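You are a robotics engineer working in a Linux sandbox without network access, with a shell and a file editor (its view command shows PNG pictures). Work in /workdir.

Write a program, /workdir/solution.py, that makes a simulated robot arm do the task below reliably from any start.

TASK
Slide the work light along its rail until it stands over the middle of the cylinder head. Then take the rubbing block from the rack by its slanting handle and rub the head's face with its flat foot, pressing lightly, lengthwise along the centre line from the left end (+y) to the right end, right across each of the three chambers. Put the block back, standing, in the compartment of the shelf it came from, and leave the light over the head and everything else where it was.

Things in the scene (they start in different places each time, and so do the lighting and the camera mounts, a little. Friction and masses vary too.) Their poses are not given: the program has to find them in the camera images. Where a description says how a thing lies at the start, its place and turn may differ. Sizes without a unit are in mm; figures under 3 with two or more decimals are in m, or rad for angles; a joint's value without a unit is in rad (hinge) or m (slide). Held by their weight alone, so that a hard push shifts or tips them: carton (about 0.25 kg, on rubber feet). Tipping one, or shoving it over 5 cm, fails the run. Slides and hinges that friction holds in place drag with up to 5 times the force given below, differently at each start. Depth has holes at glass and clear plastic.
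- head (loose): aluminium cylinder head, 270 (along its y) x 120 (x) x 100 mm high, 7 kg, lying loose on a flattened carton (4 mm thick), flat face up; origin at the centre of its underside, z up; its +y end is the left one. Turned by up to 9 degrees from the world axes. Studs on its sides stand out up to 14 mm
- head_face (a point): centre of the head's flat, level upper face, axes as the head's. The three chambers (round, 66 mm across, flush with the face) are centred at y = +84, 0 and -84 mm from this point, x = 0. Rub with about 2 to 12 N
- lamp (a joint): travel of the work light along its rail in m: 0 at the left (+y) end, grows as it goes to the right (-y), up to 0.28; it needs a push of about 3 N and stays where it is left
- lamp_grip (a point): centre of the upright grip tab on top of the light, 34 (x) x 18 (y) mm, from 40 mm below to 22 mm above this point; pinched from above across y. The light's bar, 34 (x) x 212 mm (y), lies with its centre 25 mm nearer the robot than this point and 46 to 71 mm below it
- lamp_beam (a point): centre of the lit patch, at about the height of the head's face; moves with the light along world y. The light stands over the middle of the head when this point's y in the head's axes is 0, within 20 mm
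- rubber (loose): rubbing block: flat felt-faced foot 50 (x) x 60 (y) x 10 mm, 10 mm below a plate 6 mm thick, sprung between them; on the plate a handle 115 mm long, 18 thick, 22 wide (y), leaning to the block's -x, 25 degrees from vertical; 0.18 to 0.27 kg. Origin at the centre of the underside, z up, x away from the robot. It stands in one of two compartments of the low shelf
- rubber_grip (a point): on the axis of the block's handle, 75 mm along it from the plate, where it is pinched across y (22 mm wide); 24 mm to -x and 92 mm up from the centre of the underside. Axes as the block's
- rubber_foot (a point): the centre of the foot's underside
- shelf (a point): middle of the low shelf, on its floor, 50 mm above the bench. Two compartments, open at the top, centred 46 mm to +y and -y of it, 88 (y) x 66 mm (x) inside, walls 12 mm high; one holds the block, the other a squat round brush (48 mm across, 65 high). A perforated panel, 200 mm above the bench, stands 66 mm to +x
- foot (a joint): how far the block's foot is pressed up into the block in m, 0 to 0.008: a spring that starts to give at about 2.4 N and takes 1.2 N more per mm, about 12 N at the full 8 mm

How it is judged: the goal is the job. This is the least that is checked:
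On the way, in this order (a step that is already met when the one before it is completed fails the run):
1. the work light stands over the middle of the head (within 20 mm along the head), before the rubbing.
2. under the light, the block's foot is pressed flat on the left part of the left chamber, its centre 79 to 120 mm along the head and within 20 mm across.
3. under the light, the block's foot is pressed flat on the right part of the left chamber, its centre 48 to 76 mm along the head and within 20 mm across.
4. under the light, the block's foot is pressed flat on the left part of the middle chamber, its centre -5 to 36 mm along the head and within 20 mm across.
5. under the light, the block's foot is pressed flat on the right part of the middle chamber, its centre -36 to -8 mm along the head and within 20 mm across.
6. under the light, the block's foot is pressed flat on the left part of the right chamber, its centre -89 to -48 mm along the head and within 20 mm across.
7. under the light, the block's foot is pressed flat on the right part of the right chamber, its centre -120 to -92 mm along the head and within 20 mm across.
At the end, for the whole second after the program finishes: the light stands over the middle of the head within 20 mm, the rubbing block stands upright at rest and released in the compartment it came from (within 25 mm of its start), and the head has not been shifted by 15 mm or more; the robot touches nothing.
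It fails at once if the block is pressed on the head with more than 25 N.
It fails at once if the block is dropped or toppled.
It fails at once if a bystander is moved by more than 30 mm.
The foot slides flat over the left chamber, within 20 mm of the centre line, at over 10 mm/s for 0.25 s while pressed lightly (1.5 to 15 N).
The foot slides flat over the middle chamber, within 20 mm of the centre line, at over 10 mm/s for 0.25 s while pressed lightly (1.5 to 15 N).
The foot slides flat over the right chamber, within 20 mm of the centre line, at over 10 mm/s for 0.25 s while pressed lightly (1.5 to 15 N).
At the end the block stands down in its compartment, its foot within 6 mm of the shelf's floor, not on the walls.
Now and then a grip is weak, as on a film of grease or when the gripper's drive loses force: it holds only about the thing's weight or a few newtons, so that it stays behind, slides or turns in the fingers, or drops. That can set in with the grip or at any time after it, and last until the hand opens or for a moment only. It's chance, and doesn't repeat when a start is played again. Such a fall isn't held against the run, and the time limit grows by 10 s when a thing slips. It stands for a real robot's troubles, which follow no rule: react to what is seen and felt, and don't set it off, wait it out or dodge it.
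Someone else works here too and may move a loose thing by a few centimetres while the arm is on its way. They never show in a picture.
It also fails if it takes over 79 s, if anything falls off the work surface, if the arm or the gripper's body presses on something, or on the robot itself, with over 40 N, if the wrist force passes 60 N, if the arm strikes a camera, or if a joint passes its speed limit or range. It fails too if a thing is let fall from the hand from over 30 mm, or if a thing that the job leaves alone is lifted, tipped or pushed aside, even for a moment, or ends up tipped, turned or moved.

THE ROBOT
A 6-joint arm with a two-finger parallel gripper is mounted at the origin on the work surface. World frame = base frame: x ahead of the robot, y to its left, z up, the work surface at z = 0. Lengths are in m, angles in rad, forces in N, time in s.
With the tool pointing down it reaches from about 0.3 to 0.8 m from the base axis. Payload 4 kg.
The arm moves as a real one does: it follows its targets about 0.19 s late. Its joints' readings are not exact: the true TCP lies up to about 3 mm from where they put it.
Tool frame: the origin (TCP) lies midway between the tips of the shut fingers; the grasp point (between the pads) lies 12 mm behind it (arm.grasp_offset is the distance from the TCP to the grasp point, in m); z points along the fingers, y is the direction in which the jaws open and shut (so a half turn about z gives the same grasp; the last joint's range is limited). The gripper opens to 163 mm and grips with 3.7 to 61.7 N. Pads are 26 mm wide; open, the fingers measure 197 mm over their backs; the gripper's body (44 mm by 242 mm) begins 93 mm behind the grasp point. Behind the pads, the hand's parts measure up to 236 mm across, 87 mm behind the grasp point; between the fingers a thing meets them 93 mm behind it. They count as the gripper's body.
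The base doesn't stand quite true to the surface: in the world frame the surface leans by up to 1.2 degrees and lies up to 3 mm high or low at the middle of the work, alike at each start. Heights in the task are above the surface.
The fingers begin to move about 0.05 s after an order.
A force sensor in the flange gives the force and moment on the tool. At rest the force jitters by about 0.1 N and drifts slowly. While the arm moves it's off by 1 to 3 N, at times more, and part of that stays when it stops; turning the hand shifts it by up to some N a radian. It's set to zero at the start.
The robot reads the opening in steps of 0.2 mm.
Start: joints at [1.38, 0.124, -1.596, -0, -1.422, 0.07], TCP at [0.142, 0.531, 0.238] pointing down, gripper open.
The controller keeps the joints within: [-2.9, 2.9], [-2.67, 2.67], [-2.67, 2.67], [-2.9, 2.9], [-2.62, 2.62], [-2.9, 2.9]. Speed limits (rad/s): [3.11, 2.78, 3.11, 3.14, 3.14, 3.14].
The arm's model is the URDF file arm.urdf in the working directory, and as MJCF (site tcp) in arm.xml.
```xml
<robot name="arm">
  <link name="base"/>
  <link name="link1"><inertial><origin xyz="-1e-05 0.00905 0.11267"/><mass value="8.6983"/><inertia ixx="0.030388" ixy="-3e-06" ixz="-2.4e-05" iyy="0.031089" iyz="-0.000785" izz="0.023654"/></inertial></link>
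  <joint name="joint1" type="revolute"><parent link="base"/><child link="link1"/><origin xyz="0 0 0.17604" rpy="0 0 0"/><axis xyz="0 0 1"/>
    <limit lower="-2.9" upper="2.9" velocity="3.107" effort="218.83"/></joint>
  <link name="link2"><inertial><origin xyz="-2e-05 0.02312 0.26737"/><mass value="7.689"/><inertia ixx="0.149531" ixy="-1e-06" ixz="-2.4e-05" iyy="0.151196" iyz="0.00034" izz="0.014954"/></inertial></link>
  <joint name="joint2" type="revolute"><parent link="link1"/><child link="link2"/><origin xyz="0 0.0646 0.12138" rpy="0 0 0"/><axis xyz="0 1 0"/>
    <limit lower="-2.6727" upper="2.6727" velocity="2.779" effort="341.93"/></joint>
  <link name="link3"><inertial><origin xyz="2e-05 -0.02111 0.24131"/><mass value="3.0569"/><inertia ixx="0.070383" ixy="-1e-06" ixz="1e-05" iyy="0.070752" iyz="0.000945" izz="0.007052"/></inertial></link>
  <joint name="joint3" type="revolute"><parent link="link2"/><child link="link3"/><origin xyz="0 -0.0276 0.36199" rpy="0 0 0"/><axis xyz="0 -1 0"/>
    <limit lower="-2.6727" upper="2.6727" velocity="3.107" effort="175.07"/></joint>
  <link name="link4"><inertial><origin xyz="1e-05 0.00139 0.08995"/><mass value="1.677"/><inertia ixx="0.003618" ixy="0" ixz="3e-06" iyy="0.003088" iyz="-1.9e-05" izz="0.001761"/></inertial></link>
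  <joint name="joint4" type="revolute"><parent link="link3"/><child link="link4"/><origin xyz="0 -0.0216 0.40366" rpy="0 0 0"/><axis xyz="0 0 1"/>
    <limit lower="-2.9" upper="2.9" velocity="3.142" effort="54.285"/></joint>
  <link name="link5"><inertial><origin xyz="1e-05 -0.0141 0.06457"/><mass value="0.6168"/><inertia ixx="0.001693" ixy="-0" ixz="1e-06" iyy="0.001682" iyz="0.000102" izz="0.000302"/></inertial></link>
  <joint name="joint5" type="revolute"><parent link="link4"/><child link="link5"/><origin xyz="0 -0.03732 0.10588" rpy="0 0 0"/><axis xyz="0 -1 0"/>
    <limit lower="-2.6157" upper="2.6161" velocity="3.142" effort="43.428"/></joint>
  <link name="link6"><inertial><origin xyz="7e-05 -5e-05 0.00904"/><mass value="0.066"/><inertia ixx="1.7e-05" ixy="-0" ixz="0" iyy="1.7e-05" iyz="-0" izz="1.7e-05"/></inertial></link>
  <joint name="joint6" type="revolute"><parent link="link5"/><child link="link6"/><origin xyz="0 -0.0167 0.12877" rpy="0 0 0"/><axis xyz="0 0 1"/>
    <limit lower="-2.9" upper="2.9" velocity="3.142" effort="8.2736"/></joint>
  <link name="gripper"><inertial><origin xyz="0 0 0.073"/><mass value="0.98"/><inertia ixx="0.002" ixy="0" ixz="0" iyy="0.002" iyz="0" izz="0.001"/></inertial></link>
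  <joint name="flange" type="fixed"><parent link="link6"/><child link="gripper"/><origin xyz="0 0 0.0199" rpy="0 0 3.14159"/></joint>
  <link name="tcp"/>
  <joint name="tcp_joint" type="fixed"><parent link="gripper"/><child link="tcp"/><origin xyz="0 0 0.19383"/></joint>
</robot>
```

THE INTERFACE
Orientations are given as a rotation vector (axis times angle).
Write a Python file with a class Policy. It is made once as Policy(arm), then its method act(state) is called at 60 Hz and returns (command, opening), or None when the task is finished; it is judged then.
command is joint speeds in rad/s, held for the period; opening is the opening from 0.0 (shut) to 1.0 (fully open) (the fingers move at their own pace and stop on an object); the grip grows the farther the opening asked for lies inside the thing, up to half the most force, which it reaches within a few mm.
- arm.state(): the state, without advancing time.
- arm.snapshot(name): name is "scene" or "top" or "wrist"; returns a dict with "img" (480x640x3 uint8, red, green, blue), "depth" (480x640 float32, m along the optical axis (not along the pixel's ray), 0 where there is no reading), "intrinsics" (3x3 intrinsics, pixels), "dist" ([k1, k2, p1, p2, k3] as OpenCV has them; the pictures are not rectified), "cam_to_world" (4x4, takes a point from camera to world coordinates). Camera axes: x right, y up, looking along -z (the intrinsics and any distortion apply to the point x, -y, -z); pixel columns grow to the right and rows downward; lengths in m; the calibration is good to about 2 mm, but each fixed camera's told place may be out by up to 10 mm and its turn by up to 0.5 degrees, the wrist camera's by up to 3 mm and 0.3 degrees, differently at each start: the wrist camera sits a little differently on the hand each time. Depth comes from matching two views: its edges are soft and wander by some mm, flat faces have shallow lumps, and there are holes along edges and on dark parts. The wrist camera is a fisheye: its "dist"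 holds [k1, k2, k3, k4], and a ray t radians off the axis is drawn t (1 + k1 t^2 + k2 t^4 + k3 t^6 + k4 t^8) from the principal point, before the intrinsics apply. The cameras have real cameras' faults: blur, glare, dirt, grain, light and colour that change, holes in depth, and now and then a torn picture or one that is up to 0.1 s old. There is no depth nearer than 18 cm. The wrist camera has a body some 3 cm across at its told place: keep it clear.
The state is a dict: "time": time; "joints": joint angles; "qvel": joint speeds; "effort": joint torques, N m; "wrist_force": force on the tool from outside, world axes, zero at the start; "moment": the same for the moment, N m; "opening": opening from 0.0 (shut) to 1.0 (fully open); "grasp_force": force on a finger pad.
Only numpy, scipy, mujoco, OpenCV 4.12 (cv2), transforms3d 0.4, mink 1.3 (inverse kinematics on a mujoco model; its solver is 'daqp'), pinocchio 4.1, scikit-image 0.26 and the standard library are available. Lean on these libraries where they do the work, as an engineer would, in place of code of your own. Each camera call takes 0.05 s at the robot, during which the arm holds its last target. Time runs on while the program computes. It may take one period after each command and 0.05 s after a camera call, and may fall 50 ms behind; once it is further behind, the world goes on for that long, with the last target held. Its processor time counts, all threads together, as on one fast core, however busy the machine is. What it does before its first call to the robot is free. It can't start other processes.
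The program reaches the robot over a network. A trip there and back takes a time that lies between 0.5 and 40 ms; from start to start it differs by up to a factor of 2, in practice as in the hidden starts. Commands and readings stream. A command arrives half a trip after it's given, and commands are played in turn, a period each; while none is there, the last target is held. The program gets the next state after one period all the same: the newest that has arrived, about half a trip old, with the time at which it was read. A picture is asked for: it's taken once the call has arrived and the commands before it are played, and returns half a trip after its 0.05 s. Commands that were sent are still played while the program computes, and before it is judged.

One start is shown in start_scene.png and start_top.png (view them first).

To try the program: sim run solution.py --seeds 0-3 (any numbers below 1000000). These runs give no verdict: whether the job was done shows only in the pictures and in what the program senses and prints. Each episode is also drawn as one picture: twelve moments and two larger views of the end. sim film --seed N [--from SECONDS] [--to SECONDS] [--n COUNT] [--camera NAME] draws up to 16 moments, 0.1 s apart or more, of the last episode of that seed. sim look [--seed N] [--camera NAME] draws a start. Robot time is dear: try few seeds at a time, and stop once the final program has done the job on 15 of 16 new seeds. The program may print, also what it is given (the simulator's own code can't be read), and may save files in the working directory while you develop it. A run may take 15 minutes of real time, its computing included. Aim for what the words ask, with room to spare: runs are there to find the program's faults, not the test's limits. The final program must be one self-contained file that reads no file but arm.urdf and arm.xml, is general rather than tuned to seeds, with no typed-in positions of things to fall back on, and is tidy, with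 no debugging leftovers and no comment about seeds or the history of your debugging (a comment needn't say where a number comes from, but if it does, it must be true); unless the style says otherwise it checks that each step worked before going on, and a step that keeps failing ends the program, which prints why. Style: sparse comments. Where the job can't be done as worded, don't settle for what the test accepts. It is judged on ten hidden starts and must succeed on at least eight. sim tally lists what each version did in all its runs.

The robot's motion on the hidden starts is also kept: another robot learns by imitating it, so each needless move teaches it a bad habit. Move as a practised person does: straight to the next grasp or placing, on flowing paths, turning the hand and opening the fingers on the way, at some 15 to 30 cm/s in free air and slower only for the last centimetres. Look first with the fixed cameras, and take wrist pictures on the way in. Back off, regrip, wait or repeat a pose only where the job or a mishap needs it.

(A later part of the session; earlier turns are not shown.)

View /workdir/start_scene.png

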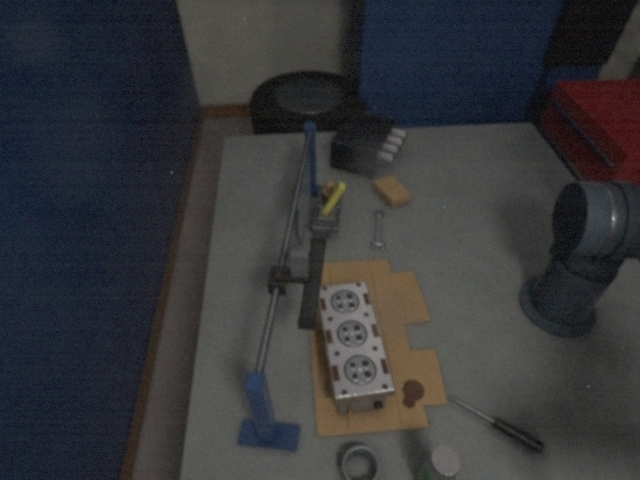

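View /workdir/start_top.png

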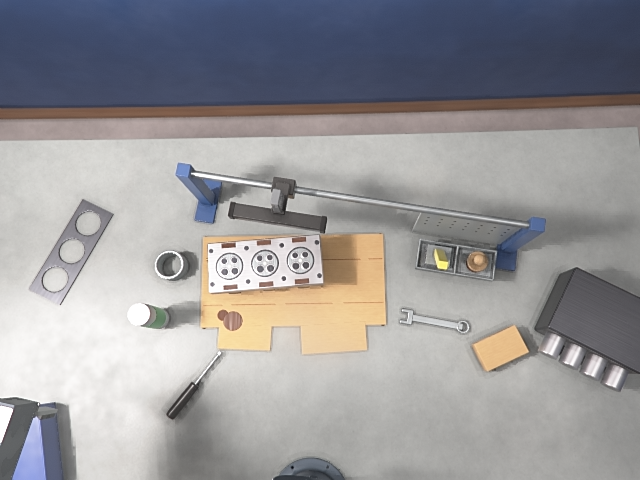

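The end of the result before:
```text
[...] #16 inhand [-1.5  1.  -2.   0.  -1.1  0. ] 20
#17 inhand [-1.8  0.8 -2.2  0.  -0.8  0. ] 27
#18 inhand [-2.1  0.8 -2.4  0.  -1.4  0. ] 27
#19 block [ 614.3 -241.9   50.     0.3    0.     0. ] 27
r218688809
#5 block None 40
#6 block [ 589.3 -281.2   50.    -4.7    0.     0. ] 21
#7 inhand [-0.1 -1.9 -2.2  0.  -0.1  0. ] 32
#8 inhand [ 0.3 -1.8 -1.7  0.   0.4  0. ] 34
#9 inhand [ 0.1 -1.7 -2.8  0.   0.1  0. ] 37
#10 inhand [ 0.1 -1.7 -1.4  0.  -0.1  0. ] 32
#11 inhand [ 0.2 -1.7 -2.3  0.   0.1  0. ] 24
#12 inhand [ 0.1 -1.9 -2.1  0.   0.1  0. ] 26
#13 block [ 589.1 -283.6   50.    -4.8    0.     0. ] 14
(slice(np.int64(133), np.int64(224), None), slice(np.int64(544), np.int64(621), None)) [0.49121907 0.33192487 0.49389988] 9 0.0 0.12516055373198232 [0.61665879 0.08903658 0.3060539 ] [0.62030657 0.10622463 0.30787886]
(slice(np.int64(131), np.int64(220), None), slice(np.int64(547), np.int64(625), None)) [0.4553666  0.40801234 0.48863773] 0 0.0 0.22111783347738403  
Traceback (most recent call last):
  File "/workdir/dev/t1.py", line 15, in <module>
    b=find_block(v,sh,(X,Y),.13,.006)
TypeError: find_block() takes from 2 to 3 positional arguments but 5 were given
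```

```bash
cd /workdir; sed -i 's/(X,Y),.13,.006)/(X,Y),radius=.13,tolerance=.006)/' dev/t1.py; OMP_NUM_THREADS=1 python dev/t1.py | cut -c1-220 | awk 'NR<=16 && NR%2==0 || NR>16'
cat > dev/patch.py <<'E'
import sys,pickle;sys.path.insert(0,'.')
from solution import *
import solution as S
out=[]
for a in sys.argv[1:]:
    r,k,*mode=a.split(':');D=pickle.load(open(f'data/{r}/log.pk','rb'));s=pickle.load(open(f'data/{r}/{int(k):03d}.pkl','rb'));v=View(s,D['cor'][s['name']])
    im=s['img'][:,:,::-1].copy();o=S.fit_handle;box=[]
    def fh(view,patch,grip,free):
        g,m=o(view,patch,grip,free);box.append((patch,g,view));print(a,np.round(g,4),m);return g,m
    S.fit_handle=fh
    find_grip(v.placed(D['mount']),offset(),[X,Y,Z,PITCH],.08) if mode else find_block(v,D['things']['block'])
    S.fit_handle=o
    c=box[0][0][0].mean(0).astype(int) if box else np.array([320,240]);c=np.clip(c,80,[560,400]);z=cv2.resize(im[c[1]-80:c[1]+80,c[0]-80:c[0]+80],None,fx=3,fy=3)
    if box:
        p,g,vv=box[0]
        for q in p[0]: cv2.circle(z,tuple(((q-c+80)*3+1).tolist()),1,(0,0,255),-1)
        uv=vv.lens.projectPoints(transform(np.linalg.inv(vv.camera)@matrix(g),handle_corners())[None],np.zeros(3),np.zeros(3),vv.k,vv.dist)[0].reshape(-1,2)
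        cv2.polylines(z,[cv2.convexHull(((uv-c+80)*3+1).astype(np.int32))],True,(255,0,0))
    out.append(z)
while len(out)%4: out.append(0*out[0])
cv2.imwrite('/tmp/a.png',np.vstack([np.hstack(out[i:i+4]) for i in range(0,len(out),4)]))
E
python dev/patch.py r218688809:5 r218688809:7:h r218688805:8:h r218688805:10:h
```

View /tmp/a.png

```text
0 [687.   97.6 245.   -4.4] [640.7 101.4 300.   -4.4] -47.0 [497.5   2.1 104.  -10.2] [ 592.3 -322.8   50.    -4.9] -62.0 [-0.2 47.6 -0.  -0. ] 0.143
1 [671.6 -82.9 245.   -0.4] [627.9 197.5 300.   -0.4] -46.0 [415.9   9.5 104.   -9.1] [ 608.6 -268.8   50.    -0.1] -62.0 [-1.8 48.8 -0.  -0. ] 0.154
2 [ 650.8 -287.9  245.    -9. ] [659.8  51.4 300.   -9. ] -44.0 [477.8 -18.  104.    3.7] [ 576.4 -356.7   50.    -8.6] -63.0 [ -3.8 -43.5   0.   -0. ] 0.086
3 [686.4 -26.  245.    0. ] [642.6 155.6 300.    0. ] -44.0 [445.3  32.3 104.   -0.5] [ 624.3 -272.3   50.    -2.1] -62.0 [ -3.7 -48.3  -0.   -0. ] 0.127
4 [666.3 -65.2 245.   -6.8] [645.  141.7 300.   -6.8] -46.0 [504.9  62.2 104.   -4.2] [ 577.8 -310.5   50.    -6.3] -59.0 [ -6.4 -42.5  -0.    0. ] 0.123
5 [695.5 -46.4 245.   -0.3] [655.2 177.  300.   -0.3] -42.0 [485.4  19.6 104.   -7.6] [ 632.6 -264.8   50.     0.2] -62.0 [ -4.5 -44.1   0.    0. ] 0.127
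6 [697.9  18.3 245.   -6.5] [657.4  47.7 300.   -6.5] -44.0 [481.2   4.7 104.   -2.3] [ 590.2 -371.2   50.    -6.4] -63.0 [ -5.8 -41.1  -0.    0. ] 0.097
7 [695.4 135.4 245.    0.7] [649.3 156.5 300.    0.7] -46.0 [528.1   2.1 104.   -3.4] [ 638.6 -283.4   50.    -0.3] -62.0 [ -2.4 -48.4  -0.    0. ] 0.118
mv None None None None [1, 14, 4, 2]
mv None None None None [1, 14, 4, 1]
mv [644.6  43.1 300.   -9. ] [463.3 -22.6 104.    2.9] None None [2, 22, 12, 2]
mv [645.7  43.8 300.   -9. ] [464.4 -26.8 104.    3.2] None None [2, 33, 42, 40]
mv [645.6  43.6 300.   -9. ] [464.9 -26.3 104.    3. ] None [ 550.8 -404.9   50.    -7.6] [3, 27, 24, 30]
mv [647.   43.8 300.   -9. ] [464.4 -26.1 104.    3.2] None [ 549.9 -407.1   50.   -12.8] [5, 35, 25, 30]
a [646.6  43.9 300.   -9. ] [464.6 -26.1 104.    3.2] None [ 549.1 -409.9   50.   -14.9] [3, 26, 24, 27]
mv [647.5  43.4 300.   -9. ] [464.7 -25.8 104.    2.9] None [ 549.8 -407.    50.    -9.6] [4, 38, 40, 62]
mv [647.4  44.2 300.   -9. ] [465.2 -25.8 104.    3.2] None [ 549.8 -406.2   50.    -7.8] [7, 30, 22, 21]
mv [648.6  45.3 300.   -9. ] [466.5 -25.4 104.    3.3] None [ 550.1 -402.6   50.    -2.1] [2, 27, 20, 26]
mv [650.9  45.1 300.   -9. ] [467.  -25.1 104.    3.7] None [ 550.8 -403.    50.    -4.5] [3, 27, 19, 27]
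b [650.9  44.4 300.   -9. ] [467.1 -24.8 104.    3.2] None None [3, 26, 23, 33]
c None [465.6 -25.1 104.    2.9] None None [2, 26, 23, 44]
mv [632.9 -73.6 300.   -9. ] [467.3 -24.7 104.    2.7] [ 558.5 -362.3   50.   -10.8] [ 552.3 -403.3   50.    -8. ] [3, 28, 25, 29]
mv [632.  -74.2 300.   -9. ] [468.2 -24.3 104.    3.3] [ 560.6 -363.1   50.   -10.1] [ 552.1 -403.6   50.    -8.6] [3, 25, 25, 35]
mv [631.6 -74.6 300.   -9. ] [468.  -24.6 104.    3.6] [ 562.9 -362.6   50.    -9.5] [ 553.7 -402.3   50.    -6.4] [3, 29, 21, 32]
mv [630.9 -74.7 300.   -9. ] [466.9 -25.5 104.    3.5] [ 563.7 -362.6   50.    -9.7] None [3, 31, 23, 34]
d [630.9 -74.7 300.   -9. ] [467.8 -25.7 104.    3.6] [ 563.8 -362.7   50.    -9.8] None [8, 48, 15, 22]
mv [630.8 -75.7 300.   -9. ] [467.5 -25.6 104.    3.3] [ 564.1 -362.9   50.    -9.7] None [6, 34, 23, 24]
mv [631.4 -75.  300.   -9. ] [467.9 -26.1 104.    3. ] [ 564.3 -362.    50.   -10. ] [ 554.4 -402.5   50.    -7. ] [4, 35, 18, 27]
mv [632.7 -75.2 300.   -9. ] [467.8 -26.1 104.    3.8] [ 565.  -361.3   50.    -9.7] [ 554.6 -403.2   50.    -7.9] [6, 39, 19, 35]
mv None [468.4 -27.7 104.    3.5] [ 566.  -360.2   50.    -9.4] [ 555.1 -403.7   50.    -8.8] [2, 35, 23, 32]
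e None [468.5 -27.5 104.    3.3] [ 566.1 -359.8   50.   -10.2] [ 555.5 -403.4   50.    -8.1] [3, 35, 26, 41]
f None [468.6 -27.4 104.    3.5] [ 566.2 -359.2   50.    -9.8] [ 556.8 -403.3   50.    -8.2] [1, 28, 25, 35]
g None [466.3 -25.5 104.    3.3] [ 563.  -363.    50.    -8.7] None [2, 29, 19, 39]
r218688809:5 [ 0.5653 -0.2783  0.142  -0.0679 -0.4363  0.    ] 0.004353978399374952
r218688809:7:h [-0.0001 -0.0019 -0.0022  0.     -0.0018  0.    ] 0.0024317038602334412
r218688805:8:h [ 0.0033  0.0014 -0.0021  0.      0.0183  0.    ] 0.002742272681722788
r218688805:10:h [ 0.0025  0.0012 -0.0051  0.      0.0016  0.    ] 0.00214951093813893
```

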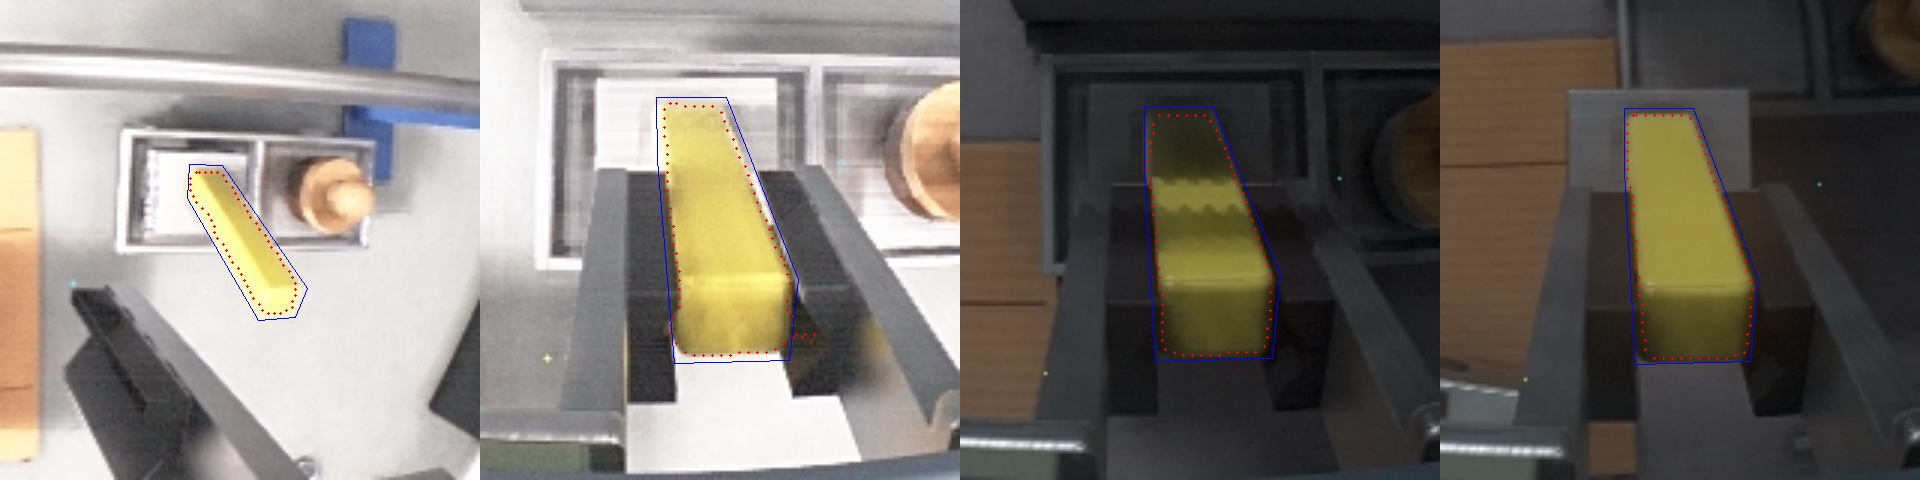

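```bash
cd /workdir; python - <<'E'
s=open('solution.py').read()
s=s.replace("    return posed(p), np.abs(by_extent(flatten(transform(matrix(posed(p)), corners) - eye))).mean()","    return posed(p), np.abs(misfit(p, by_extent)[:len(angles)]).mean() * 0.001")
s=s.replace("radius=0.10, tolerance=0.0035","radius=0.10, tolerance=0.003")
s=s.replace('''        view = self.view()
        self.sight(view, "tab")
        self.sight(view, "head")
''','''        if self.surveyed_tab is not None:
            surveyed = self.head
            self.sight(self.view(), "head")
            self.tab = self.tab + offset(*np.clip((self.head - surveyed)[:2], -0.02, 0.02))
''')
s=s.replace("self.held_bias = 0.0 if seen is None else self.held - seen","self.held_bias = offset() if seen is None else offset(*np.clip((self.held - seen)[:3], -0.004, 0.004))")
s=s.replace("left=0.9)\n            self.confirm(also","left=0.8)\n            self.confirm(also")
open('solution.py','w').write(s)
E
dev/mk; sim run t.py --seeds 1-8
```

```text
seed 1: ran (21.62 s, 0.08 s of it while the program computed)
  peaks (forces smoothed over 0.04 s; joint_speed as a share of its limit): {'wrist_N': 17.07, 'joint_speed': 0.36}
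  printed:
    Done.
    /workdir/data/r218918998
    0.00 survey [628.6 196.6 300.   -0.3] [417.    9.2 104.   -8.9] [ 608.  -268.7   50.    -0.3] [ 606.7 -220.2   50.    -0.3] [ 0.  -0.   2.6  0.   0.2 -0.8]
    0.00 STEP slide_light light 200.3
    6.62 STEP take_block light -0.3
    9.89 STEP rub light -0.1
    12.75 touch level -0.3
    16.35 stroke True F [4.5 6.2 9.1] y [ 106.3 -103.2] x [-2.1  1.1] z [-0.2 -2.2 -2.8 -2.6 -2.8 -3.3]
    16.72 STEP put_back light -0.6
    19.38 touch level -0.6
    20.24 STEP None light -0.6
    pictures 15
seed 2: ran (22.63 s, 0.2 s of it while the program computed)
  peaks (forces smoothed over 0.04 s; joint_speed as a share of its limit): {'wrist_N': 19.69, 'joint_speed': 0.26}
  printed:
    Done.
    /workdir/data/r218918739
    0.00 survey [658.1  50.7 300.   -9. ] [478.  -18.5 104.    3.8] [ 576.6 -357.9   50.    -9. ] [ 567.3 -398.8   50.    -9. ] [ 0.  -0.   2.3  0.  -0.1 -0.8]
    0.00 STEP slide_light light 78.4
    6.17 STEP take_block light -1.2
    10.05 STEP rub light -0.3
    13.37 touch level 0.2
    16.95 stroke True F [3.9 5.8 8.4] y [ 106.1 -102.4] x [-1.5  1. ] z [ 0.3 -2.  -2.7 -0.  -0.8 -1.3]
    17.33 STEP put_back light -0.4
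    20.26 touch level -0.4
    21.14 STEP None light 1.5
    pictures 14
seed 3: ran (22.49 s, 0.12 s of it while the program computed)
  peaks (forces smoothed over 0.04 s; joint_speed as a share of its limit): {'wrist_N': 20.88, 'joint_speed': 0.32}
  printed:
    Done.
    /workdir/data/r218919025
    0.00 survey [641.8 155.  300.   -0. ] [444.8  32.3 104.    0.4] [ 623.8 -272.9   50.    -0. ] [ 619.2 -319.8   50.    -0. ] [ 0.   0.   4.6  0.   0.2 -0.9]
    0.00 STEP slide_light light 122.2
    6.15 STEP take_block light -1.2
    9.93 STEP rub light -0.6
    13.21 touch level 0.2
    16.81 stroke True F [4.1 6.1 8.7] y [ 106.2 -102.9] x [-1.8  1.5] z [ 0.3 -1.6 -1.2 -1.6 -2.1 -1.3]
    17.18 STEP put_back light -0.8
    20.15 touch level -0.5
    21.03 STEP None light -3.0
    pictures 14
seed 4: ran (22.85 s, 0.18 s of it while the program computed)
  peaks (forces smoothed over 0.04 s; joint_speed as a share of its limit): {'wrist_N': 19.11, 'joint_speed': 0.28}
  printed:
    Done.
    /workdir/data/r218919297
    0.00 survey [646.8 142.7 300.   -6.8] [505.1  60.8 104.   -5. ] [ 577.6 -311.2   50.    -6.8] [ 566.8 -352.1   50.    -6.8] [ 0.  -0.  -1.5  0.   0.2 -0.8]
    0.00 STEP slide_light light 96.4
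    5.92 STEP take_block light -0.3
    9.88 STEP rub light -0.8
    13.38 touch level 0.2
    16.97 stroke True F [4.8 6.1 8.9] y [ 106.3 -102.6] x [-1.4  0.8] z [ 0.3 -2.1 -1.5 -1.8 -1.8 -2.5]
    17.33 STEP put_back light -0.6
    20.43 touch level -0.5
    21.29 STEP None light -2.9
    pictures 18
seed 5: ran (22.86 s, 0.27 s of it while the program computed)
  peaks (forces smoothed over 0.04 s; joint_speed as a share of its limit): {'wrist_N': 19.38, 'joint_speed': 0.32}
  printed:
    Done.
    /workdir/data/r218961927
    0.00 survey [651.8 177.6 300.   -0.2] [484.9  21.2 104.   -7.4] [ 631.6 -266.7   50.    -0.2] [ 627.9 -309.1   50.    -0.2] [ 0.   0.  -2.4 -0.   0.  -0.8]
    0.00 STEP slide_light light 164.7
    6.72 STEP take_block light -1.2
    10.39 STEP rub light -2.5
    13.65 touch level -1.0
    17.25 stroke True F [4.6 6.3 9.2] y [ 106.3 -102.9] x [-1.8  0.8] z [-0.9 -2.7 -2.2 -2.1 -2.3 -3.2]
    17.62 STEP put_back light -2.0
    20.52 touch level -0.6
    21.40 STEP None light -8.5
    pictures 16
seed 6: ran (22.76 s, 0.16 s of it while the program computed)
  peaks (forces smoothed over 0.04 s; joint_speed as a share of its limit): {'wrist_N': 18.64, 'joint_speed': 0.28}
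  printed:
    Done.
    /workdir/data/r218962418
    0.00 survey [659.   50.2 300.   -6.5] [480.2   6.7 104.   -1.9] [ 591.4 -370.4   50.    -6.5] [ 581.  -411.1   50.    -6.5] [ 0.   0.   2.  -0.   0.1 -0.9]
    0.00 STEP slide_light light 57.4
    5.88 STEP take_block light -1.2
    9.78 STEP rub light -4.4
    13.29 touch level -0.0
    16.88 stroke True F [3.3 6.  9.4] y [ 106.2 -102.5] x [-1.6  1.1] z [ 0.1 -1.6 -0.9 -1.  -3.2 -0.2]
    17.24 STEP put_back light -3.3
    20.36 touch level -0.6
    21.23 STEP None light -6.5
    pictures 16
seed 7: ran (22.1 s)
  peaks (forces smoothed over 0.04 s; joint_speed as a share of its limit): {'wrist_N': 19.62, 'joint_speed': 0.31}
  printed:
    Done.
    /workdir/data/r218965885
    0.00 survey [648.  156.  300.    0.6] [529.3   2.  104.   -4.5] [ 639.3 -285.4   50.     0.6] [ 635.8 -331.6   50.     0.6] [ 0.   0.   3.8  0.   0.  -1. ]
    0.00 STEP slide_light light 156.4
    6.34 STEP take_block light -0.5
    9.99 STEP rub light 0.4
    13.09 touch level 1.1
    16.68 stroke True F [3.6 6.1 9. ] y [ 106.2 -102.5] x [-1.7  0.9] z [ 1.1 -1.3 -0.8 -1.  -1.4 -0.8]
    17.04 STEP put_back light 0.4
    19.86 touch level -0.7
    20.73 STEP None light 2.8
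    pictures 15
seed 8: ran (22.29 s, 0.33 s of it while the program computed)
  peaks (forces smoothed over 0.04 s; joint_speed as a share of its limit): {'wrist_N': 19.59, 'joint_speed': 0.25}
  printed:
    Done.
    /workdir/data/r218969880
    0.00 survey [658.2 150.3 300.   -1.6] [531.4 -29.2 104.    4.2] [ 628.1 -288.7   50.    -1.6] [ 625.1 -335.1   50.    -1.6] [ 0.   0.   2.6  0.  -0.  -0.9]
    0.00 STEP slide_light light 177.2
    6.63 STEP take_block light -0.5
    10.19 STEP rub light -0.5
    13.28 touch level -0.5
    16.86 stroke True F [2.9 6.1 8.8] y [ 106.1 -102.6] x [-0.5  1.2] z [-0.4 -2.2 -3.5  0.2 -1.3 -2. ]
    17.23 STEP put_back light -0.2
    19.85 touch level -0.6
    20.72 STEP None light 0.7
    pictures 15
seed 1 drawn, picture: /workdir/pics/film_20_1.png
seed 2 drawn, picture: /workdir/pics/film_20_2.png
seed 3 drawn, picture: /workdir/pics/film_20_3.png
seed 4 drawn, picture: /workdir/pics/film_20_4.png
seed 5 drawn, picture: /workdir/pics/film_20_5.png
seed 6 drawn, picture: /workdir/pics/film_20_6.png
seed 7 drawn, picture: /workdir/pics/film_20_7.png
seed 8 drawn, picture: /workdir/pics/film_20_8.png
8 run
```

```bash
cd /workdir; python dev/plot.py r218961927; cat data/r218961927/ev; grep -E "head|tab" data/r218962418/ev; cat data/r218919297/ev
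```

View /tmp/b.png

```text
0.00 survey [651.8 177.6 300.   -0.2] [484.9  21.2 104.   -7.4] [ 631.6 -266.7   50.    -0.2] [ 627.9 -309.1   50.    -0.2] [ 0.   0.  -2.4 -0.   0.  -0.8]
0.00 STEP slide_light light 164.7
1.98  #2 head True [487.   17.4 104.   -7.4   0.    0. ]
2.62  #3 tab None None
2.62  #3 head True [486.4  16.4 104.   -7.7   0.    0. ]
2.62  #4 tab None None
2.62  #5 tab True [655.  174.4 300.   -0.2   0.    0. ]
6.72 STEP take_block light -1.2
7.63  #6 tab None None
7.63  #6 head True [491.3  18.3 104.   -7.5   0.    0. ]
7.63  #6 block True [ 632.3 -312.8   50.    -1.2    0.     0. ]
8.53  #7 block True [ 634.8 -310.9   50.    -0.4    0.     0. ]
8.53  #7 shelf True [ 637.5 -267.2   50.    -0.2    0.     0. ]
9.54  #8 inhand [ 0.3 -1.8  0.2  0.  -0.1  0.1] held [-0.3 -2.  -1.4  0.   0.1  0.1]
10.39 STEP rub light -2.5
11.19  #9 inhand [ 0.3 -2.  -1.4  0.  -0.6  0.1] held [-0.3 -2.  -1.4  0.   0.1  0.1]
11.97  #10 inhand [ 0.9 -1.8 -0.6  0.   0.3  0.1] held [-0.3 -2.  -1.4  0.   0.1  0.1]
11.97  #10 head True [489.8  17.6 104.   -7.8   0.    0. ]
11.97  #10 tab None None
12.40 touch start
13.65 touch level -1.0
17.25  #11 inhand [ 0.7 -1.9 -0.5  0.  -0.7  0.1] held [-0.3 -2.  -1.4  0.   0.1  0.1]
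17.25 stroke True F [4.6 6.3 9.2] y [ 106.3 -102.9] x [-1.8  0.8] z [-0.9 -2.7 -2.2 -2.1 -2.3 -3.2]
17.62 STEP put_back light -2.0
18.51  #12 inhand [ 0.3 -2.  -1.3  0.  -0.6  0.1] held [-0.3 -2.  -1.4  0.   0.1  0.1]
18.51  #12 shelf True [ 637.5 -271.6   50.    -0.2    0.     0. ]
19.16  #13 inhand [ 0.2 -2.  -1.3  0.  -0.7  0.1] held [-0.3 -2.  -1.4  0.   0.1  0.1]
19.28 touch start
20.52 touch level -0.6
21.40  #14 block True [ 638.6 -315.5   50.     1.2    0.     0. ]
21.40  #14 head False [493.8  23.3 104.   -7.4   0.    0. ]
21.40  #15 head True [494.3  24.3 104.   -7.9   0.    0. ]
21.40 STEP None light -8.5
2.01  #2 head True [482.8   7.4 104.   -2.8   0.    0. ]
2.62  #3 tab None None
2.62  #3 head True [483.3   7.1 104.   -2.8   0.    0. ]
2.62  #4 tab True [656.   53.  300.   -6.5   0.    0. ]
7.09  #5 tab None None
7.09  #5 head True [484.4  11.1 104.   -2.3   0.    0. ]
11.69  #10 head True [483.    8.7 104.   -2.7   0.    0. ]
11.69  #10 tab None None
21.23  #15 head True [484.2  13.5 104.   -2.6   0.    0. ]
0.00 survey [646.8 142.7 300.   -6.8] [505.1  60.8 104.   -5. ] [ 577.6 -311.2   50.    -6.8] [ 566.8 -352.1   50.    -6.8] [ 0.  -0.  -1.5  0.   0.2 -0.8]
0.00 STEP slide_light light 96.4
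1.76  #2 head False [511.9  57.1 104.   -3.7   0.    0. ]
2.38  #3 tab None None
2.38  #3 head True [511.4  57.2 104.   -3.7   0.    0. ]
2.38  #4 tab None None
2.38  #5 tab True [651.6 138.4 300.   -6.8   0.    0. ]
5.92 STEP take_block light -0.3
7.13  #6 tab None None
7.13  #6 head True [513.9  57.9 104.   -3.9   0.    0. ]
7.13  #6 block True [ 577.3 -355.    50.    -5.3    0.     0. ]
8.03  #7 block True [ 578.1 -354.9   50.    -5.3   -0.     0. ]
8.03  #7 shelf False [ 588.2 -311.2   50.    -6.8    0.     0. ]
8.03  #8 shelf True [ 587.5 -311.3   50.    -6.8    0.     0. ]
9.05  #9 inhand [ 0.8 -0.8 -1.6  0.   0.   0.1] held [ 0.7 -0.9 -1.7  0.   0.1  0.1]
9.88 STEP rub light -0.8
10.25  #10 inhand [ 0.6 -0.9 -2.2  0.   0.1  0.1] held [ 0.7 -0.9 -1.7  0.   0.1  0.1]
11.02  #11 inhand [ 0.7 -0.8 -2.2  0.   0.1  0.1] held [ 0.7 -0.9 -1.7  0.   0.1  0.1]
11.78  #12 inhand [ 0.8 -0.8 -1.5  0.   0.1  0.1] held [ 0.7 -0.9 -1.7  0.   0.1  0.1]
11.78  #12 head True [514.2  57.  104.   -3.6   0.    0. ]
11.78  #12 tab None None
12.20 touch start
13.38 touch level 0.2
16.97  #13 inhand [ 0.7 -0.7 -1.7  0.  -0.3  0.1] held [ 0.7 -0.9 -1.7  0.   0.1  0.1]
16.97 stroke True F [4.8 6.1 8.9] y [ 106.3 -102.6] x [-1.4  0.8] z [ 0.3 -2.1 -1.5 -1.8 -1.8 -2.5]
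17.33 STEP put_back light -0.6
17.70  #14 inhand [ 0.6 -0.8 -2.2  0.  -0.1  0.1] held [ 0.7 -0.9 -1.7  0.   0.1  0.1]
18.47  #15 inhand [ 0.8 -0.9 -1.8  0.   0.3  0.1] held [ 0.7 -0.9 -1.7  0.   0.1  0.1]
18.47  #15 shelf True [ 587.3 -315.8   50.    -6.8    0.     0. ]
19.11  #16 inhand [ 0.6 -0.8 -1.5  0.  -0.1  0.1] held [ 0.7 -0.9 -1.7  0.   0.1  0.1]
19.23 touch start
20.43 touch level -0.5
21.29  #17 block True [ 582.5 -359.5   50.    -6.     0.     0. ]
21.29  #17 head True [513.8  60.8 104.   -3.9   0.    0. ]
21.29 STEP None light -2.9
```

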